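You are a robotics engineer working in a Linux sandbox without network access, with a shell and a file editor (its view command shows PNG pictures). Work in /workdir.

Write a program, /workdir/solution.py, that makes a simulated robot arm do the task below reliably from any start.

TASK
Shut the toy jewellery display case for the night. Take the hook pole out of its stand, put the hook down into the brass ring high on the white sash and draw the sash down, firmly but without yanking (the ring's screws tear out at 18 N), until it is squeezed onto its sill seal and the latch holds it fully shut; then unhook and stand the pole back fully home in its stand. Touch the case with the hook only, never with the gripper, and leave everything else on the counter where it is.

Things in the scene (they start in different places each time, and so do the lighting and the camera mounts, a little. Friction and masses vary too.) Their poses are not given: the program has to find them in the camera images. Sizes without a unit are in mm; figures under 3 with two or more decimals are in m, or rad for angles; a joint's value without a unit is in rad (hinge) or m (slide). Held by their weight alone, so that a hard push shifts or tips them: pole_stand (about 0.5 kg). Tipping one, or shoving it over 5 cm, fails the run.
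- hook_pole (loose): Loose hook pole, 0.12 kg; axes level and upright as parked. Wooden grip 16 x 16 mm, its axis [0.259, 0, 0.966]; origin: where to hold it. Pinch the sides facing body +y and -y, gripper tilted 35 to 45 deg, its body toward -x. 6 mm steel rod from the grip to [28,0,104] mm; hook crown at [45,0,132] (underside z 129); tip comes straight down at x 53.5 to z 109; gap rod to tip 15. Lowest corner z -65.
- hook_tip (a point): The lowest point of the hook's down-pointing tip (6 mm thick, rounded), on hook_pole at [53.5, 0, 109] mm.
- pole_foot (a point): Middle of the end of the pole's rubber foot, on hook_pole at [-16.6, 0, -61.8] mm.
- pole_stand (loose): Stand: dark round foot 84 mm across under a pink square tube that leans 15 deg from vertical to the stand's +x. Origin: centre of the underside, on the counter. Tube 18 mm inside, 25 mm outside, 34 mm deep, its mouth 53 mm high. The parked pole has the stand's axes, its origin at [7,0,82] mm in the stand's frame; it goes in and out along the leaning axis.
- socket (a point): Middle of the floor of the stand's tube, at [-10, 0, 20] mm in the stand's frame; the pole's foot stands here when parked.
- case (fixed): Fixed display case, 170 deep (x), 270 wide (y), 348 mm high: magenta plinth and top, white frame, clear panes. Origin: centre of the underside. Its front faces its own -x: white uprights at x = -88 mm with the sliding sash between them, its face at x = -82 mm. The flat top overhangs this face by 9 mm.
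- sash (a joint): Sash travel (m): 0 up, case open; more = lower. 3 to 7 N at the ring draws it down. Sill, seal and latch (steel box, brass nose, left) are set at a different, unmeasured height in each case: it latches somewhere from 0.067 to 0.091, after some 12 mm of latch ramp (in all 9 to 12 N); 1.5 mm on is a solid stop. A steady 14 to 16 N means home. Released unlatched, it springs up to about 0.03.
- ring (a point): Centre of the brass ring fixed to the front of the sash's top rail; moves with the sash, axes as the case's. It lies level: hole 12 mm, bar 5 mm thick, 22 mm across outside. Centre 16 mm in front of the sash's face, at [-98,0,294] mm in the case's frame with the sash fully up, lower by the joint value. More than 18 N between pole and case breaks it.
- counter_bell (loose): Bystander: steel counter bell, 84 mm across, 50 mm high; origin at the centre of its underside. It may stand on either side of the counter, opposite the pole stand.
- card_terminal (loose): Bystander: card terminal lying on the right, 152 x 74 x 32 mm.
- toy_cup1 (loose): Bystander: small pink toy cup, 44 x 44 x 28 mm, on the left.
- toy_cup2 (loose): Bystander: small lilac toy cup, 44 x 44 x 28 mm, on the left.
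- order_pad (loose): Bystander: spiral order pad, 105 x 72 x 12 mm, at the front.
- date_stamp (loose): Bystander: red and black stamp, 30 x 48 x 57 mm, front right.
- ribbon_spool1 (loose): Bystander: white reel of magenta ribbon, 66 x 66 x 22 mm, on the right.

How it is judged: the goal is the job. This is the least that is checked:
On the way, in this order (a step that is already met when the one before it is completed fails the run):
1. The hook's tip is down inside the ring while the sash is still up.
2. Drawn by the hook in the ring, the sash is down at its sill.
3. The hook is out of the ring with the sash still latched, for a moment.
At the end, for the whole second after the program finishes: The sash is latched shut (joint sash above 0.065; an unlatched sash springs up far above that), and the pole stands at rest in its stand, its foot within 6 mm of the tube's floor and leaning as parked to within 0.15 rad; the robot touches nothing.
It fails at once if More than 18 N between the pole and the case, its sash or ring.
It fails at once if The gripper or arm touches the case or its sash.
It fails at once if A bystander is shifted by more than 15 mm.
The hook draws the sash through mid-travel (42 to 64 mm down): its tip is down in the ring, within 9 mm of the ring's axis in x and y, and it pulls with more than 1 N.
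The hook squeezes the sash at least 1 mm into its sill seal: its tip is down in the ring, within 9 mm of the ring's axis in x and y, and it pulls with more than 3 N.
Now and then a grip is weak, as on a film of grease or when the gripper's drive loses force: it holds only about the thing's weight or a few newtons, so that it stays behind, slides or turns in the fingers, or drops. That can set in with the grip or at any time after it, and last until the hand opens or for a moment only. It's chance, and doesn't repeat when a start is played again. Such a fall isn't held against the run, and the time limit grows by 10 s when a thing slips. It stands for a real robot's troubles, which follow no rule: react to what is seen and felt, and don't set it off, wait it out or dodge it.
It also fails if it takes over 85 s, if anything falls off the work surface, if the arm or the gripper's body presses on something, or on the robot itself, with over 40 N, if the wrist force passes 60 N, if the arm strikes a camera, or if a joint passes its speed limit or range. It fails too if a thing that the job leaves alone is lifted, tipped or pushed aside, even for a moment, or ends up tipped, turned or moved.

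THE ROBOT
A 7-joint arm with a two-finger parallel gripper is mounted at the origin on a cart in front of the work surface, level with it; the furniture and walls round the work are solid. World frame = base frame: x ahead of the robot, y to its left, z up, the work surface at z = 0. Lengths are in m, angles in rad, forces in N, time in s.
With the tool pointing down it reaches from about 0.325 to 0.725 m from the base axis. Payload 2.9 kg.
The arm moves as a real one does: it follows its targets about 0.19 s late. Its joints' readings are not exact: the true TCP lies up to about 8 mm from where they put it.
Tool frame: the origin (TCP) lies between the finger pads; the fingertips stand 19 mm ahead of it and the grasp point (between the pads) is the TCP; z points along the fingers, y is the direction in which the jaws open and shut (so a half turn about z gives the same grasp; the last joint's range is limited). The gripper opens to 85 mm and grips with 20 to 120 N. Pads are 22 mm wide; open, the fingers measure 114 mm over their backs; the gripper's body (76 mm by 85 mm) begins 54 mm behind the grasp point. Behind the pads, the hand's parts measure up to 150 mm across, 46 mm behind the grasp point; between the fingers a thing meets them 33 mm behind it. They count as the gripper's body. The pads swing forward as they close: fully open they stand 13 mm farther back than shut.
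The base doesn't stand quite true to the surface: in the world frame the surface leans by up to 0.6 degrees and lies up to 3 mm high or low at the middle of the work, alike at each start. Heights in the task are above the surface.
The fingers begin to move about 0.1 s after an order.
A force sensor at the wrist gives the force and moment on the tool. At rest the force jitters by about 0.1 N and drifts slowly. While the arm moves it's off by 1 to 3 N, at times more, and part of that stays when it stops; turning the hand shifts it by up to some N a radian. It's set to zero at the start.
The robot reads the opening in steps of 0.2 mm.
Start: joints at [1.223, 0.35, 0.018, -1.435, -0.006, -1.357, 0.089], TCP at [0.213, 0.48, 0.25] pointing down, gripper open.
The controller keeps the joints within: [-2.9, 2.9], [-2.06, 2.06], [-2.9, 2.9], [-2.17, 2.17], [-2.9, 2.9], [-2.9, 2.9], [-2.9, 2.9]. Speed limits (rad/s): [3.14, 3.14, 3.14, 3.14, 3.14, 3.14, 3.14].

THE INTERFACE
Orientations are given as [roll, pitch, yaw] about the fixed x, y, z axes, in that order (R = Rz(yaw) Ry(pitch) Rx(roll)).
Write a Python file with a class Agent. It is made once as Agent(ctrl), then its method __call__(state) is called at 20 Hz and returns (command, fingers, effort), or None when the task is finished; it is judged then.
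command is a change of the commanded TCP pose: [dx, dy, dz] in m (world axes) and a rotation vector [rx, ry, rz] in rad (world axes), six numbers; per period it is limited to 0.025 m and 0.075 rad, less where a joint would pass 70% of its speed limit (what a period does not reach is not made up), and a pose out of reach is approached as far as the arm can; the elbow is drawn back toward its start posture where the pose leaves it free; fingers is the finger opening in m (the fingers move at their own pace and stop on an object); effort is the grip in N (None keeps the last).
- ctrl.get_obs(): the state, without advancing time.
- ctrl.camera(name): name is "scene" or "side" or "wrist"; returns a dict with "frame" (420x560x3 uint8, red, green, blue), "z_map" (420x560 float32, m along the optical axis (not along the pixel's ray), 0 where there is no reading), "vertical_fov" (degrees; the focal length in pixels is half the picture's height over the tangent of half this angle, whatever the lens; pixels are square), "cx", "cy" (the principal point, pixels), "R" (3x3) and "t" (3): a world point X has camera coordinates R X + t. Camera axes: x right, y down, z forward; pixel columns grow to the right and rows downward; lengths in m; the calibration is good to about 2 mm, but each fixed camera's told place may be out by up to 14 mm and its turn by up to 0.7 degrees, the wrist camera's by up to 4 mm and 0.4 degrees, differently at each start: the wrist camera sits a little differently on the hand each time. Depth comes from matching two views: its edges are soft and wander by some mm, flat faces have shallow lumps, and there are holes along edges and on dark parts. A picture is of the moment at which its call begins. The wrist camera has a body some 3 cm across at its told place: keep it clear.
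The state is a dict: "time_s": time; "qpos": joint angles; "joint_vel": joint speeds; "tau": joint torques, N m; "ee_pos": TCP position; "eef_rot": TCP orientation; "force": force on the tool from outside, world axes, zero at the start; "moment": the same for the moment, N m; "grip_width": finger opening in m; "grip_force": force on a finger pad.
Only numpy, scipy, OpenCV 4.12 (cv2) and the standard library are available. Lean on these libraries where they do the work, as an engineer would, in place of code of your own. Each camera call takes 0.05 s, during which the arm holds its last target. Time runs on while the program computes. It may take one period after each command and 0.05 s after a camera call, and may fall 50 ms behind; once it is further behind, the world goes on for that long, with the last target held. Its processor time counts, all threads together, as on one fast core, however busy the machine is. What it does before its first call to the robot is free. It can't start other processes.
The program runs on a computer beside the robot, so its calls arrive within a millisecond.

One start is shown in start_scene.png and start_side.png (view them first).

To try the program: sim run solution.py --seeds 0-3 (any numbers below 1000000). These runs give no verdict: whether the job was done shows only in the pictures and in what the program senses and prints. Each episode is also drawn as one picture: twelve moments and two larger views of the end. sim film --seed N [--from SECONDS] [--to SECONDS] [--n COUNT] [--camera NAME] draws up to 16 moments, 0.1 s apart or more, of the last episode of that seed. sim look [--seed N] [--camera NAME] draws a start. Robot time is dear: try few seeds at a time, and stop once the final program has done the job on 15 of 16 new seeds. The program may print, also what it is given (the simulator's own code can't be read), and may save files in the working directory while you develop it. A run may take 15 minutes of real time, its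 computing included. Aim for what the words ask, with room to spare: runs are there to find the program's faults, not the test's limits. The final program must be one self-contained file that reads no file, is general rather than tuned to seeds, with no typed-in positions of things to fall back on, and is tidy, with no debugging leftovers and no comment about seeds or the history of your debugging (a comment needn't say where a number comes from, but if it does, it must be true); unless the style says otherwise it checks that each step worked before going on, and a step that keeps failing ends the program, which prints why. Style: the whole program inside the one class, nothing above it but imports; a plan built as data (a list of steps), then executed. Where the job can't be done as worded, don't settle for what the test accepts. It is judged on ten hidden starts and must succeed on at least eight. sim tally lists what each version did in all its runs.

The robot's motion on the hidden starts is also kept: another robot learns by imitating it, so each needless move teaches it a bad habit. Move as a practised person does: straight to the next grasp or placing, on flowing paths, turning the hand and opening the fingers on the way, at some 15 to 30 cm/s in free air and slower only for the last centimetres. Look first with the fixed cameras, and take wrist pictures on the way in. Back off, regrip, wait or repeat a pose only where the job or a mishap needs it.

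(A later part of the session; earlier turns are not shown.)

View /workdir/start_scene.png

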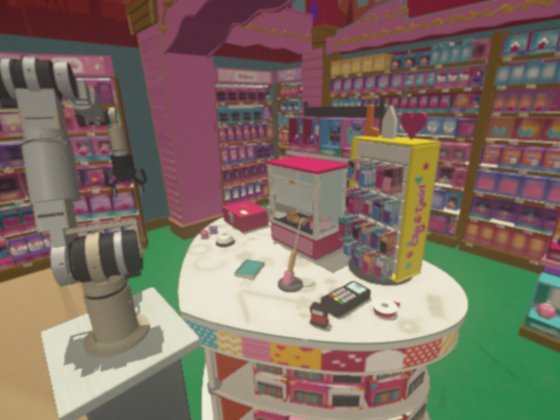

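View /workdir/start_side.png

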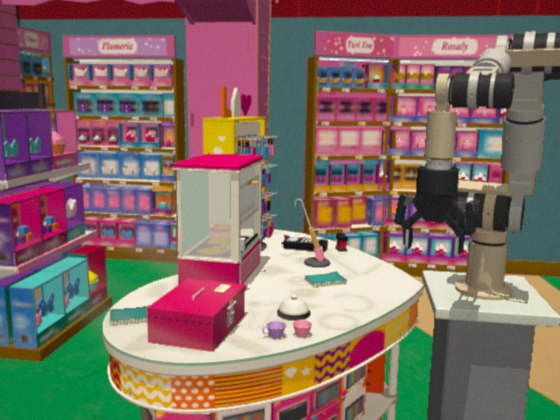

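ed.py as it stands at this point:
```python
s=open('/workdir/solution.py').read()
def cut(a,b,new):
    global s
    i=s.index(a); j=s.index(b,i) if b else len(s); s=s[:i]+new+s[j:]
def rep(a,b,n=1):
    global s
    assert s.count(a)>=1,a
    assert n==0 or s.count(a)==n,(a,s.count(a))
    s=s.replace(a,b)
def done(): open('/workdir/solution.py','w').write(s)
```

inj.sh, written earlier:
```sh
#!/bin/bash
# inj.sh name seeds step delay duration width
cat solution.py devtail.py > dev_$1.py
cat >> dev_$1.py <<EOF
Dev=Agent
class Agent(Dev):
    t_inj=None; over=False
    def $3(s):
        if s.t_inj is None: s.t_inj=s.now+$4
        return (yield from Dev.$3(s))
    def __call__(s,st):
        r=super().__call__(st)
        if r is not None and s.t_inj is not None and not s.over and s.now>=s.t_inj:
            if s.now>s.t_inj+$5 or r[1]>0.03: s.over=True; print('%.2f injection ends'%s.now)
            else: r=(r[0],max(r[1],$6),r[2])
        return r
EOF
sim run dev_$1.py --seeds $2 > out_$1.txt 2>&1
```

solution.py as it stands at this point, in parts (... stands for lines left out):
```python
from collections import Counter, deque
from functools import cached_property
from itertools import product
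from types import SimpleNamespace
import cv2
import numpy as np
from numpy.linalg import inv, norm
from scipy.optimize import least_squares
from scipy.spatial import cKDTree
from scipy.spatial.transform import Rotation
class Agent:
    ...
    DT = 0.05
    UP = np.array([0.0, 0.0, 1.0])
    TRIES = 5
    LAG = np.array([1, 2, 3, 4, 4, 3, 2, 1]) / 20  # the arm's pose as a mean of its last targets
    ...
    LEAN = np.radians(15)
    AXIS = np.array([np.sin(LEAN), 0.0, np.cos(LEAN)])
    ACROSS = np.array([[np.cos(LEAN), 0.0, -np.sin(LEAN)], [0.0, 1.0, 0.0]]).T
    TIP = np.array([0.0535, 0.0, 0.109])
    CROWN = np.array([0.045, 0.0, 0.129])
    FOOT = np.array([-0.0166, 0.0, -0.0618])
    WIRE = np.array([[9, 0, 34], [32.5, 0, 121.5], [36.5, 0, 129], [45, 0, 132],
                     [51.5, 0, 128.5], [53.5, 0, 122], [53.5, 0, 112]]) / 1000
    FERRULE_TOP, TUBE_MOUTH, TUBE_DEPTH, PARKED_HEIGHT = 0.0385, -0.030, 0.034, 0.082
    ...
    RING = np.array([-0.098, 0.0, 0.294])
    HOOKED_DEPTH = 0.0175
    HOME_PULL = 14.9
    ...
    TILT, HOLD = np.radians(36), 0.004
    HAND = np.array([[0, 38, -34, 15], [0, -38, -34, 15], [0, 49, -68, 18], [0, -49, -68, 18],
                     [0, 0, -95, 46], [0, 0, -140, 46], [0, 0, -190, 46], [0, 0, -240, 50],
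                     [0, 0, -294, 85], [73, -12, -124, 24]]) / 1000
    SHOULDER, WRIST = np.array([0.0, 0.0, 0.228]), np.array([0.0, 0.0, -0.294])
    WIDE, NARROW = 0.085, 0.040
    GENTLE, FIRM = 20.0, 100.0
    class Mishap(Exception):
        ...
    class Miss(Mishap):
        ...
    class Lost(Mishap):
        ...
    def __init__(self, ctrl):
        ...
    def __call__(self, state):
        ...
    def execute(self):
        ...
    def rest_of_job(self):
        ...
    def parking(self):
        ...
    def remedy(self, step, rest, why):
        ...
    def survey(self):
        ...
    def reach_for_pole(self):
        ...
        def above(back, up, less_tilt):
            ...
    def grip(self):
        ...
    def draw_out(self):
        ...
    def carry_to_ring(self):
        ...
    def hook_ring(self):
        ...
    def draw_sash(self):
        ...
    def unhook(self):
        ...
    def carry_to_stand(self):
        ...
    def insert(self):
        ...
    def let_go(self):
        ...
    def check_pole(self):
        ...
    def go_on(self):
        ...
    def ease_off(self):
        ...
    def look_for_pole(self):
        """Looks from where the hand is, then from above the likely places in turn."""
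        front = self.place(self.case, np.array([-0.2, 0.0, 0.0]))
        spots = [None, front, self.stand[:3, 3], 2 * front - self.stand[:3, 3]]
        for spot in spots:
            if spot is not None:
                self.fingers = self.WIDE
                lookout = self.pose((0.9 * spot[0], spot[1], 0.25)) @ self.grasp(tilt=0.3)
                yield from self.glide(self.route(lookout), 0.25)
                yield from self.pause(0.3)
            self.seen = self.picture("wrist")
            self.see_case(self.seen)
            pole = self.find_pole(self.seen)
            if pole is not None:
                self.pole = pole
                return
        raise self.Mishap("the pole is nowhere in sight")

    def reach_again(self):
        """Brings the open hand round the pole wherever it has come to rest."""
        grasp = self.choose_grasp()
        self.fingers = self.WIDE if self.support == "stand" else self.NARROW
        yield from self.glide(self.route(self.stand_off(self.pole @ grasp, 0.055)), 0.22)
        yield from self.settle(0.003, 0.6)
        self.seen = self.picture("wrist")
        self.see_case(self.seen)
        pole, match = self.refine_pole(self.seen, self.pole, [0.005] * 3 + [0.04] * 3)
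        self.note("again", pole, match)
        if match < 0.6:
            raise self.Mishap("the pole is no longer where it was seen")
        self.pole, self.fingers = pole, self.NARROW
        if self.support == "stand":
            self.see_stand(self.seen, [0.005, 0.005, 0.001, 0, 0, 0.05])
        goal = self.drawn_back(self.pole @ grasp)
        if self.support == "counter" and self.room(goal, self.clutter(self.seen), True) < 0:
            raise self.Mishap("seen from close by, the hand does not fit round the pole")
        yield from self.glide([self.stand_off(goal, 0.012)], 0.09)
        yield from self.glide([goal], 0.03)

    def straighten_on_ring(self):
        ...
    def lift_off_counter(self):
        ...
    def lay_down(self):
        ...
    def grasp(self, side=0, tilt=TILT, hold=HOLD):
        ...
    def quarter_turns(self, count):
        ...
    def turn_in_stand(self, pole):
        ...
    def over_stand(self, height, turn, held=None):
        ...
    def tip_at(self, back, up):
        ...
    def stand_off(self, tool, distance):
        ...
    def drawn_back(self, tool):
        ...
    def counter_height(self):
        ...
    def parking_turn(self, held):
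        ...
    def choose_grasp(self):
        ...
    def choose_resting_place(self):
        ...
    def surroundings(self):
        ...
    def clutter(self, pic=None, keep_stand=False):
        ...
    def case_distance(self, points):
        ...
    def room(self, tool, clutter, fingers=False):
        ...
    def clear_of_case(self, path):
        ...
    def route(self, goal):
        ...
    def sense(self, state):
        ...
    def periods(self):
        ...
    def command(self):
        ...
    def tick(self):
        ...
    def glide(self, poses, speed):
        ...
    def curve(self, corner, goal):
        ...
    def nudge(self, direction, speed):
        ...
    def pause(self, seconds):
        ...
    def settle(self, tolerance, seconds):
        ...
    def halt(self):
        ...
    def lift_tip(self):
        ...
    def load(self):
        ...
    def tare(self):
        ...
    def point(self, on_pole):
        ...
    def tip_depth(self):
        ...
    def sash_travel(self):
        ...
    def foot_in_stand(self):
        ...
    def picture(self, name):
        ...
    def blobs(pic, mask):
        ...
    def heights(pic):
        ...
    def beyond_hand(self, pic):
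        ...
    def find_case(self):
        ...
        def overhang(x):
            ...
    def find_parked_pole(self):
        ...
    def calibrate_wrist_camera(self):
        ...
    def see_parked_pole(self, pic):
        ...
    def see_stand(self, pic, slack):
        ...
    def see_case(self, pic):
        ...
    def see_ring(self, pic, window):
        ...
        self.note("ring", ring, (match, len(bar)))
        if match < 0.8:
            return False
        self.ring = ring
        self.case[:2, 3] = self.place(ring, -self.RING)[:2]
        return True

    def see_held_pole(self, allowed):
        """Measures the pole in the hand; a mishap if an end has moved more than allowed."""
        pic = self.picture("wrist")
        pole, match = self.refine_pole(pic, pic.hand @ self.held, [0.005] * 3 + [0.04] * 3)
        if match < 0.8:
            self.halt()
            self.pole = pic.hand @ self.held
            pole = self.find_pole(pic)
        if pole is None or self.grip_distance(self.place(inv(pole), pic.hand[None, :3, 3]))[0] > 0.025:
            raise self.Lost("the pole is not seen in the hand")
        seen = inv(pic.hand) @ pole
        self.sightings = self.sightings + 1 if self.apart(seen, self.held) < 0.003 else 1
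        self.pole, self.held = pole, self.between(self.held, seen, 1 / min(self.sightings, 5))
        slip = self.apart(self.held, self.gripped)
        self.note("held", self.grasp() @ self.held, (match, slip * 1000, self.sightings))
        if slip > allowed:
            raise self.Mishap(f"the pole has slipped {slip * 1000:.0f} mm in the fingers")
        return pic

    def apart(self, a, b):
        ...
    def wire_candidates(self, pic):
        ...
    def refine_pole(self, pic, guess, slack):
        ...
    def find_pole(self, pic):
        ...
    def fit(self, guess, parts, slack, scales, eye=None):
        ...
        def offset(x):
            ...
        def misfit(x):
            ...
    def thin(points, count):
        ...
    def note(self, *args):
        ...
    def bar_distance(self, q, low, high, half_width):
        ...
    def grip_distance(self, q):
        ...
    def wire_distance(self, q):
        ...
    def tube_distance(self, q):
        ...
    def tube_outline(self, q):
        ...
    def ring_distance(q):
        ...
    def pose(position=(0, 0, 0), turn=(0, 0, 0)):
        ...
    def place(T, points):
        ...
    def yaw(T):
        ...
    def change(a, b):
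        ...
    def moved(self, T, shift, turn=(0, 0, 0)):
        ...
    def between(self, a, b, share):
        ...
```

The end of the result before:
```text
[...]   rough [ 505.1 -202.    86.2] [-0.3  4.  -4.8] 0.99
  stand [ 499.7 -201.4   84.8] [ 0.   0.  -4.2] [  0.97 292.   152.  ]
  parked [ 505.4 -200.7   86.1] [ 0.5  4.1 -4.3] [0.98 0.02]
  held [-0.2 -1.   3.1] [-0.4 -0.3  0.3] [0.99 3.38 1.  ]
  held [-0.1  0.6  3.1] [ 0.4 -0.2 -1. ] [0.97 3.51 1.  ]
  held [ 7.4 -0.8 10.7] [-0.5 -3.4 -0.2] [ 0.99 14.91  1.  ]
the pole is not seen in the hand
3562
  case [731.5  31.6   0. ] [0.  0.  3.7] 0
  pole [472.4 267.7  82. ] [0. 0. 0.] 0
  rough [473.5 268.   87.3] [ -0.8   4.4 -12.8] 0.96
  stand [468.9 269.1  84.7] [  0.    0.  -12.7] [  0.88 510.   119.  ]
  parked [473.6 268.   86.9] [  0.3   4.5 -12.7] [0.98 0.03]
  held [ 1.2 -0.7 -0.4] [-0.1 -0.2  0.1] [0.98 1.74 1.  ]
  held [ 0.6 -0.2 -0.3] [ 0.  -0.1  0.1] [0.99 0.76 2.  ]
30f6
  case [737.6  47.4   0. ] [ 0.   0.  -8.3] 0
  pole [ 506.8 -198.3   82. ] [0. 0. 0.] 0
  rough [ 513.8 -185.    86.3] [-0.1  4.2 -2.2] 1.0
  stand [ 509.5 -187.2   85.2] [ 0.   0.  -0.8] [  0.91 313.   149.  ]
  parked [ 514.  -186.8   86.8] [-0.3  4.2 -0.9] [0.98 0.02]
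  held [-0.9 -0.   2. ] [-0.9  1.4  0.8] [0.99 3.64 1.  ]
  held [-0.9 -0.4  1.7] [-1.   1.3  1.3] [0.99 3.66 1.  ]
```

```bash
cd /workdir; python3 - <<'E'
from ed import *
cut("        grasp = self.choose_grasp()\n","        yield from self.glide([self.stand_off(goal, 0.012)]",'''        for _ in range(3):
            grasp, expected = self.choose_grasp(), self.pole
            self.fingers = self.WIDE if self.support == "stand" else self.NARROW
            yield from self.glide(self.route(self.stand_off(self.pole @ grasp, 0.055)), 0.22)
            yield from self.settle(0.004, 0.6)
            if not self.see_pole():
                raise self.Mishap("the pole is no longer where it was seen")
            goal = self.drawn_back(self.pole @ grasp)
            if self.apart(self.pole, expected) < 0.015 and (
                    self.support != "counter" or self.room(goal, self.clutter(self.seen), True) > 0):
                break
        else:
            raise self.Mishap("the pole does not keep still")
        if self.support == "stand":
            self.see_stand(self.seen, [0.005, 0.005, 0.001, 0, 0, 0.05])
        self.fingers = self.NARROW
''')
cut('''            self.seen = self.picture("wrist")
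            self.see_case''','''        raise self.Mishap("the pole is nowhere''','''            if self.see_pole():
                return
''')
rep('''    def see_held_pole(self''','''    def see_pole(self):
        """Searches a fresh wrist picture for the pole when it is not in the hand."""
        self.seen = self.picture("wrist")
        self.see_case(self.seen)
        pole = self.find_pole(self.seen)
        if pole is not None:
            self.pole = pole
        return pole is not None

    def see_held_pole(self''')
rep("min(self.sightings, 5)","min(self.sightings, 8)")
rep("self.apart(seen, self.held) < 0.003","self.apart(seen, self.held) < 0.0035")
done()
E
./inj.sh c 2 carry_to_ring 0.5 0.4 0.02 & ./inj.sh d 8 carry_to_stand 0.6 99 0.0165 & ./inj.sh e 9 carry_to_ring 0.1 99 0.0161 & wait; cat out_c.txt out_d.txt out_e.txt | grep -v " case \| foot \| tip "
```

```text
seed 2: ran (43.82 s, 1.47 s of it while the program computed)
  peaks (forces smoothed over 0.04 s; joint_speed as a share of its limit): {'wrist_N': 13.3, 'joint_speed': 0.62}
  printed:
    0.26 pole [ 508.4 -165.6   82. ] [0. 0. 0.] 0 pic 2 cpu 11
    3.21 rough [ 508.8 -168.3   86.6] [ -0.7   4.2 -10.3] 0.99 pic 3 cpu 57
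    3.61 parked [ 509.  -168.1   86.9] [ -0.9   4.1 -10.2] 0.99 pic 4 cpu 71
    5.31 held [-0.4 -0.6  0.8] [-0.4  0.   0.9] [0.99 2.13 1.  ] pic 5 cpu 35
    6.11 held [-0.7 -1.1 -3.8] [-0.7  0.1  1.4] [0.98 5.8  1.  ] pic 6 cpu 31
    6.36 injection ends
    6.6 s, carry_to_ring: the grip has slid out of the fingers
    7.96 search [550.7  25.9  10.3] [-88.8   5.9  22.4] 0.69 pic 8 cpu 143
    7.96 found on counter [550.8  23.6  10.3] [-90.2   0.2  22.3] 0 pic 8 cpu 171
    11.87 search [553.3  21.4  12.5] [-90.2  -0.5  22.7] 0.56 pic 9 cpu 118
    13.86 held [ 11.4  -0.2 -18.9] [-15.2 -14.5 -85.7] [0.99 0.87 1.  ] pic 10 cpu 43
    19.76 touch 0.0025
    20.81 search [ 509.5 -167.3   85.8] [  0.2   4.8 -11.3] 0.78 pic 15 cpu 155
    20.81 found on stand [ 509.3 -167.3   85. ] [ -0.    4.  -10.3] 0 pic 15 cpu 179
    24.07 search [ 508.5 -165.8   86.5] [ -0.2   4.1 -10. ] 0.83 pic 16 cpu 115
    26.28 held [-0.4 -0.4  0.6] [-0.   0.2 -0.4] [0.99 0.68 1.  ] pic 17 cpu 40
    27.58 ring [614.6  41.5 277.4] [ 0.   0.  -7.1] [  1. 146.] pic 19 cpu 70
    28.13 ring [614.6  41.4 277.2] [ 0.   0.  -7.1] [  1. 155.] pic 20 cpu 43
    30.13 bearing 0.0152
    35.43 home 0.0762 pull 14.5
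    41.03 touch 0.0025
    42.08 search [ 508.9 -165.5   86.6] [ 0.3  4.1 -8.9] 0.84 pic 33 cpu 155
    42.08 found on stand [ 509.  -165.5   86.7] [ 0.5  4.1 -8.3] 0 pic 33 cpu 175
    The sash is latched and the pole is back in its stand.
    weak drive 6.06 6.51 9
    saved 7f129f
seed 2 drawn, picture: /workdir/pics/film_33_2.png
1 run
seed 8: ran (63.63 s, 3.73 s of it while the program computed)
  peaks (forces smoothed over 0.04 s; joint_speed as a share of its limit): {'wrist_N': 14.36, 'joint_speed': 0.5}
  printed:
    0.20 pole [476.7 259.   82. ] [0. 0. 0.] 0 pic 2 cpu 11
    1.65 rough [477.  270.3  86.9] [-0.7  4.6 -9.8] 0.98 pic 3 cpu 79
    2.05 parked [477.7 271.9  85.8] [ 0.1  4.6 -7.8] 0.99 pic 4 cpu 91
    3.85 held [ 0.7 -0.4 -0.3] [ 0.4 -0.   1.3] [1.   1.06 1.  ] pic 5 cpu 47
    5.10 ring [617.7  83.  293. ] [0.  0.  4.4] [  1. 181.] pic 7 cpu 71
    5.55 ring [618.1  83.  293.9] [0.  0.  4.4] [  1. 221.] pic 8 cpu 83
    7.65 bearing 0.0147
    12.10 home 0.0770 pull 14.6
    14.60 search [595.5 246.5  13.7] [-170.   -71.    -7.9] 0.67 pic 19 cpu 237
    14.6 s, insert: the pole is not seen in the hand
    19.44 injection ends
    23.04 search [582.2 251.5  15.2] [-89.4  -2.2 110.9] 0.45 pic 21 cpu 139
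    23.04 found on counter [582.8 251.7  15.3] [-88.9  -1.1 110.7] 0 pic 21 cpu 199
    25.56 search [604.5 254.1  11.8] [90.5 -4.  82.1] 0.73 pic 22 cpu 119
    27.79 search [602.7 253.5  13.4] [90.7 -4.8 81.5] 0.44 pic 23 cpu 126
    29.2 s, lift_off_counter: bumped into something
    30.29 search [604.2 254.6  13.5] [89.   1.3 81.7] 0.66 pic 24 cpu 183
    30.29 found on counter [602.9 254.4  13.5] [89.2  0.6 81.7] 0 pic 24 cpu 226
    31.95 search [602.5 253.2  13.3] [89.4  0.  82.7] 0.52 pic 25 cpu 110
    34.04 held [40.3  0.4  2.4] [69.9 -5.5 75.6] [0.97 2.17 1.  ] pic 26 cpu 27
    40.02 search [570.9 203.7  14. ] [ 90.5   0.1 -78.4] 0.76 pic 27 cpu 146
    40.02 found on counter [573.6 205.1  14. ] [ 90.4   0.9 -78.6] 0 pic 27 cpu 170
    44.1 s, reach_again: the pole is no longer where it was seen
    46.58 search [572.4 203.1  14.1] [ 91.3  -2.4 -78.3] 0.69 pic 30 cpu 159
    46.58 found on counter [572.9 203.3  14.1] [ 91.2  -1.6 -78.7] 0 pic 30 cpu 175
    48.7 s, reach_again: the pole is no longer where it was seen
    51.17 search [572.5 203.   14.1] [ 93.5  -9.6 -78.8] 0.62 pic 33 cpu 95
    51.17 found on counter [572.4 202.9  14.2] [ 93.3  -8.4 -78.8] 0 pic 33 cpu 143
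    53.2 s, reach_again: the pole is no longer where it was seen
    55.74 search [571.5 203.4  13.4] [ 90.2   2.2 -78.5] 0.67 pic 36 cpu 91
    55.74 found on counter [572.2 204.1  13.5] [ 90.5   0.5 -78.8] 0 pic 36 cpu 127
    58.0 s, reach_again: the pole is no longer where it was seen
    60.08 search [572.4 204.1  13.3] [ 91.3  -1.8 -78.4] 0.65 pic 39 cpu 107
    60.08 found on counter [572.5 204.2  13.4] [ 91.2  -2.2 -78.4] 0 pic 39 cpu 151
    62.2 s, reach_again: the pole is no longer where it was seen
    Giving up: reach_again keeps failing.
    weak drive 14.1 19.39 94
    saved 124f76
seed 8 drawn, picture: /workdir/pics/film_32_8.png
1 run
seed 9: ran (41.83 s, 2.23 s of it while the program computed)
  peaks (forces smoothed over 0.04 s; joint_speed as a share of its limit): {'wrist_N': 3.86, 'joint_speed': 0.7}
  printed:
    0.26 pole [472.4 267.7  82. ] [0. 0. 0.] 0 pic 2 cpu 11
    1.71 rough [473.7 268.2  87.5] [ -0.8   4.3 -12.8] 0.97 pic 3 cpu 106
    2.11 stand [469.1 269.4  84.9] [  0.    0.  -12.8] [  0.87 523.   116.  ] pic 4 cpu 31
    2.11 parked [473.5 267.6  86.9] [ -0.3   4.6 -12.8] 0.97 pic 4 cpu 55
    3.86 held [ 0.5 -0.5 -0.9] [-0.1  0.1  0. ] [1.   0.75 1.  ] pic 5 cpu 62
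    4.66 search [614.4 186.3  21.7] [100.6 -16.4  68.4] 0.49 pic 6 cpu 149
    4.7 s, carry_to_ring: the pole is not seen in the hand
    9.22 injection ends
    16.5 s, check_pole: the pole is nowhere in sight
    22.4 s, check_pole: the pole is nowhere in sight
    28.2 s, check_pole: the pole is nowhere in sight
    34.2 s, check_pole: the pole is nowhere in sight
    40.1 s, check_pole: the pole is nowhere in sight
    Giving up: check_pole keeps failing.
    weak drive 4.21 9.18 89
    saved 356266
seed 9 drawn, picture: /workdir/pics/film_34_9.png
1 run
```

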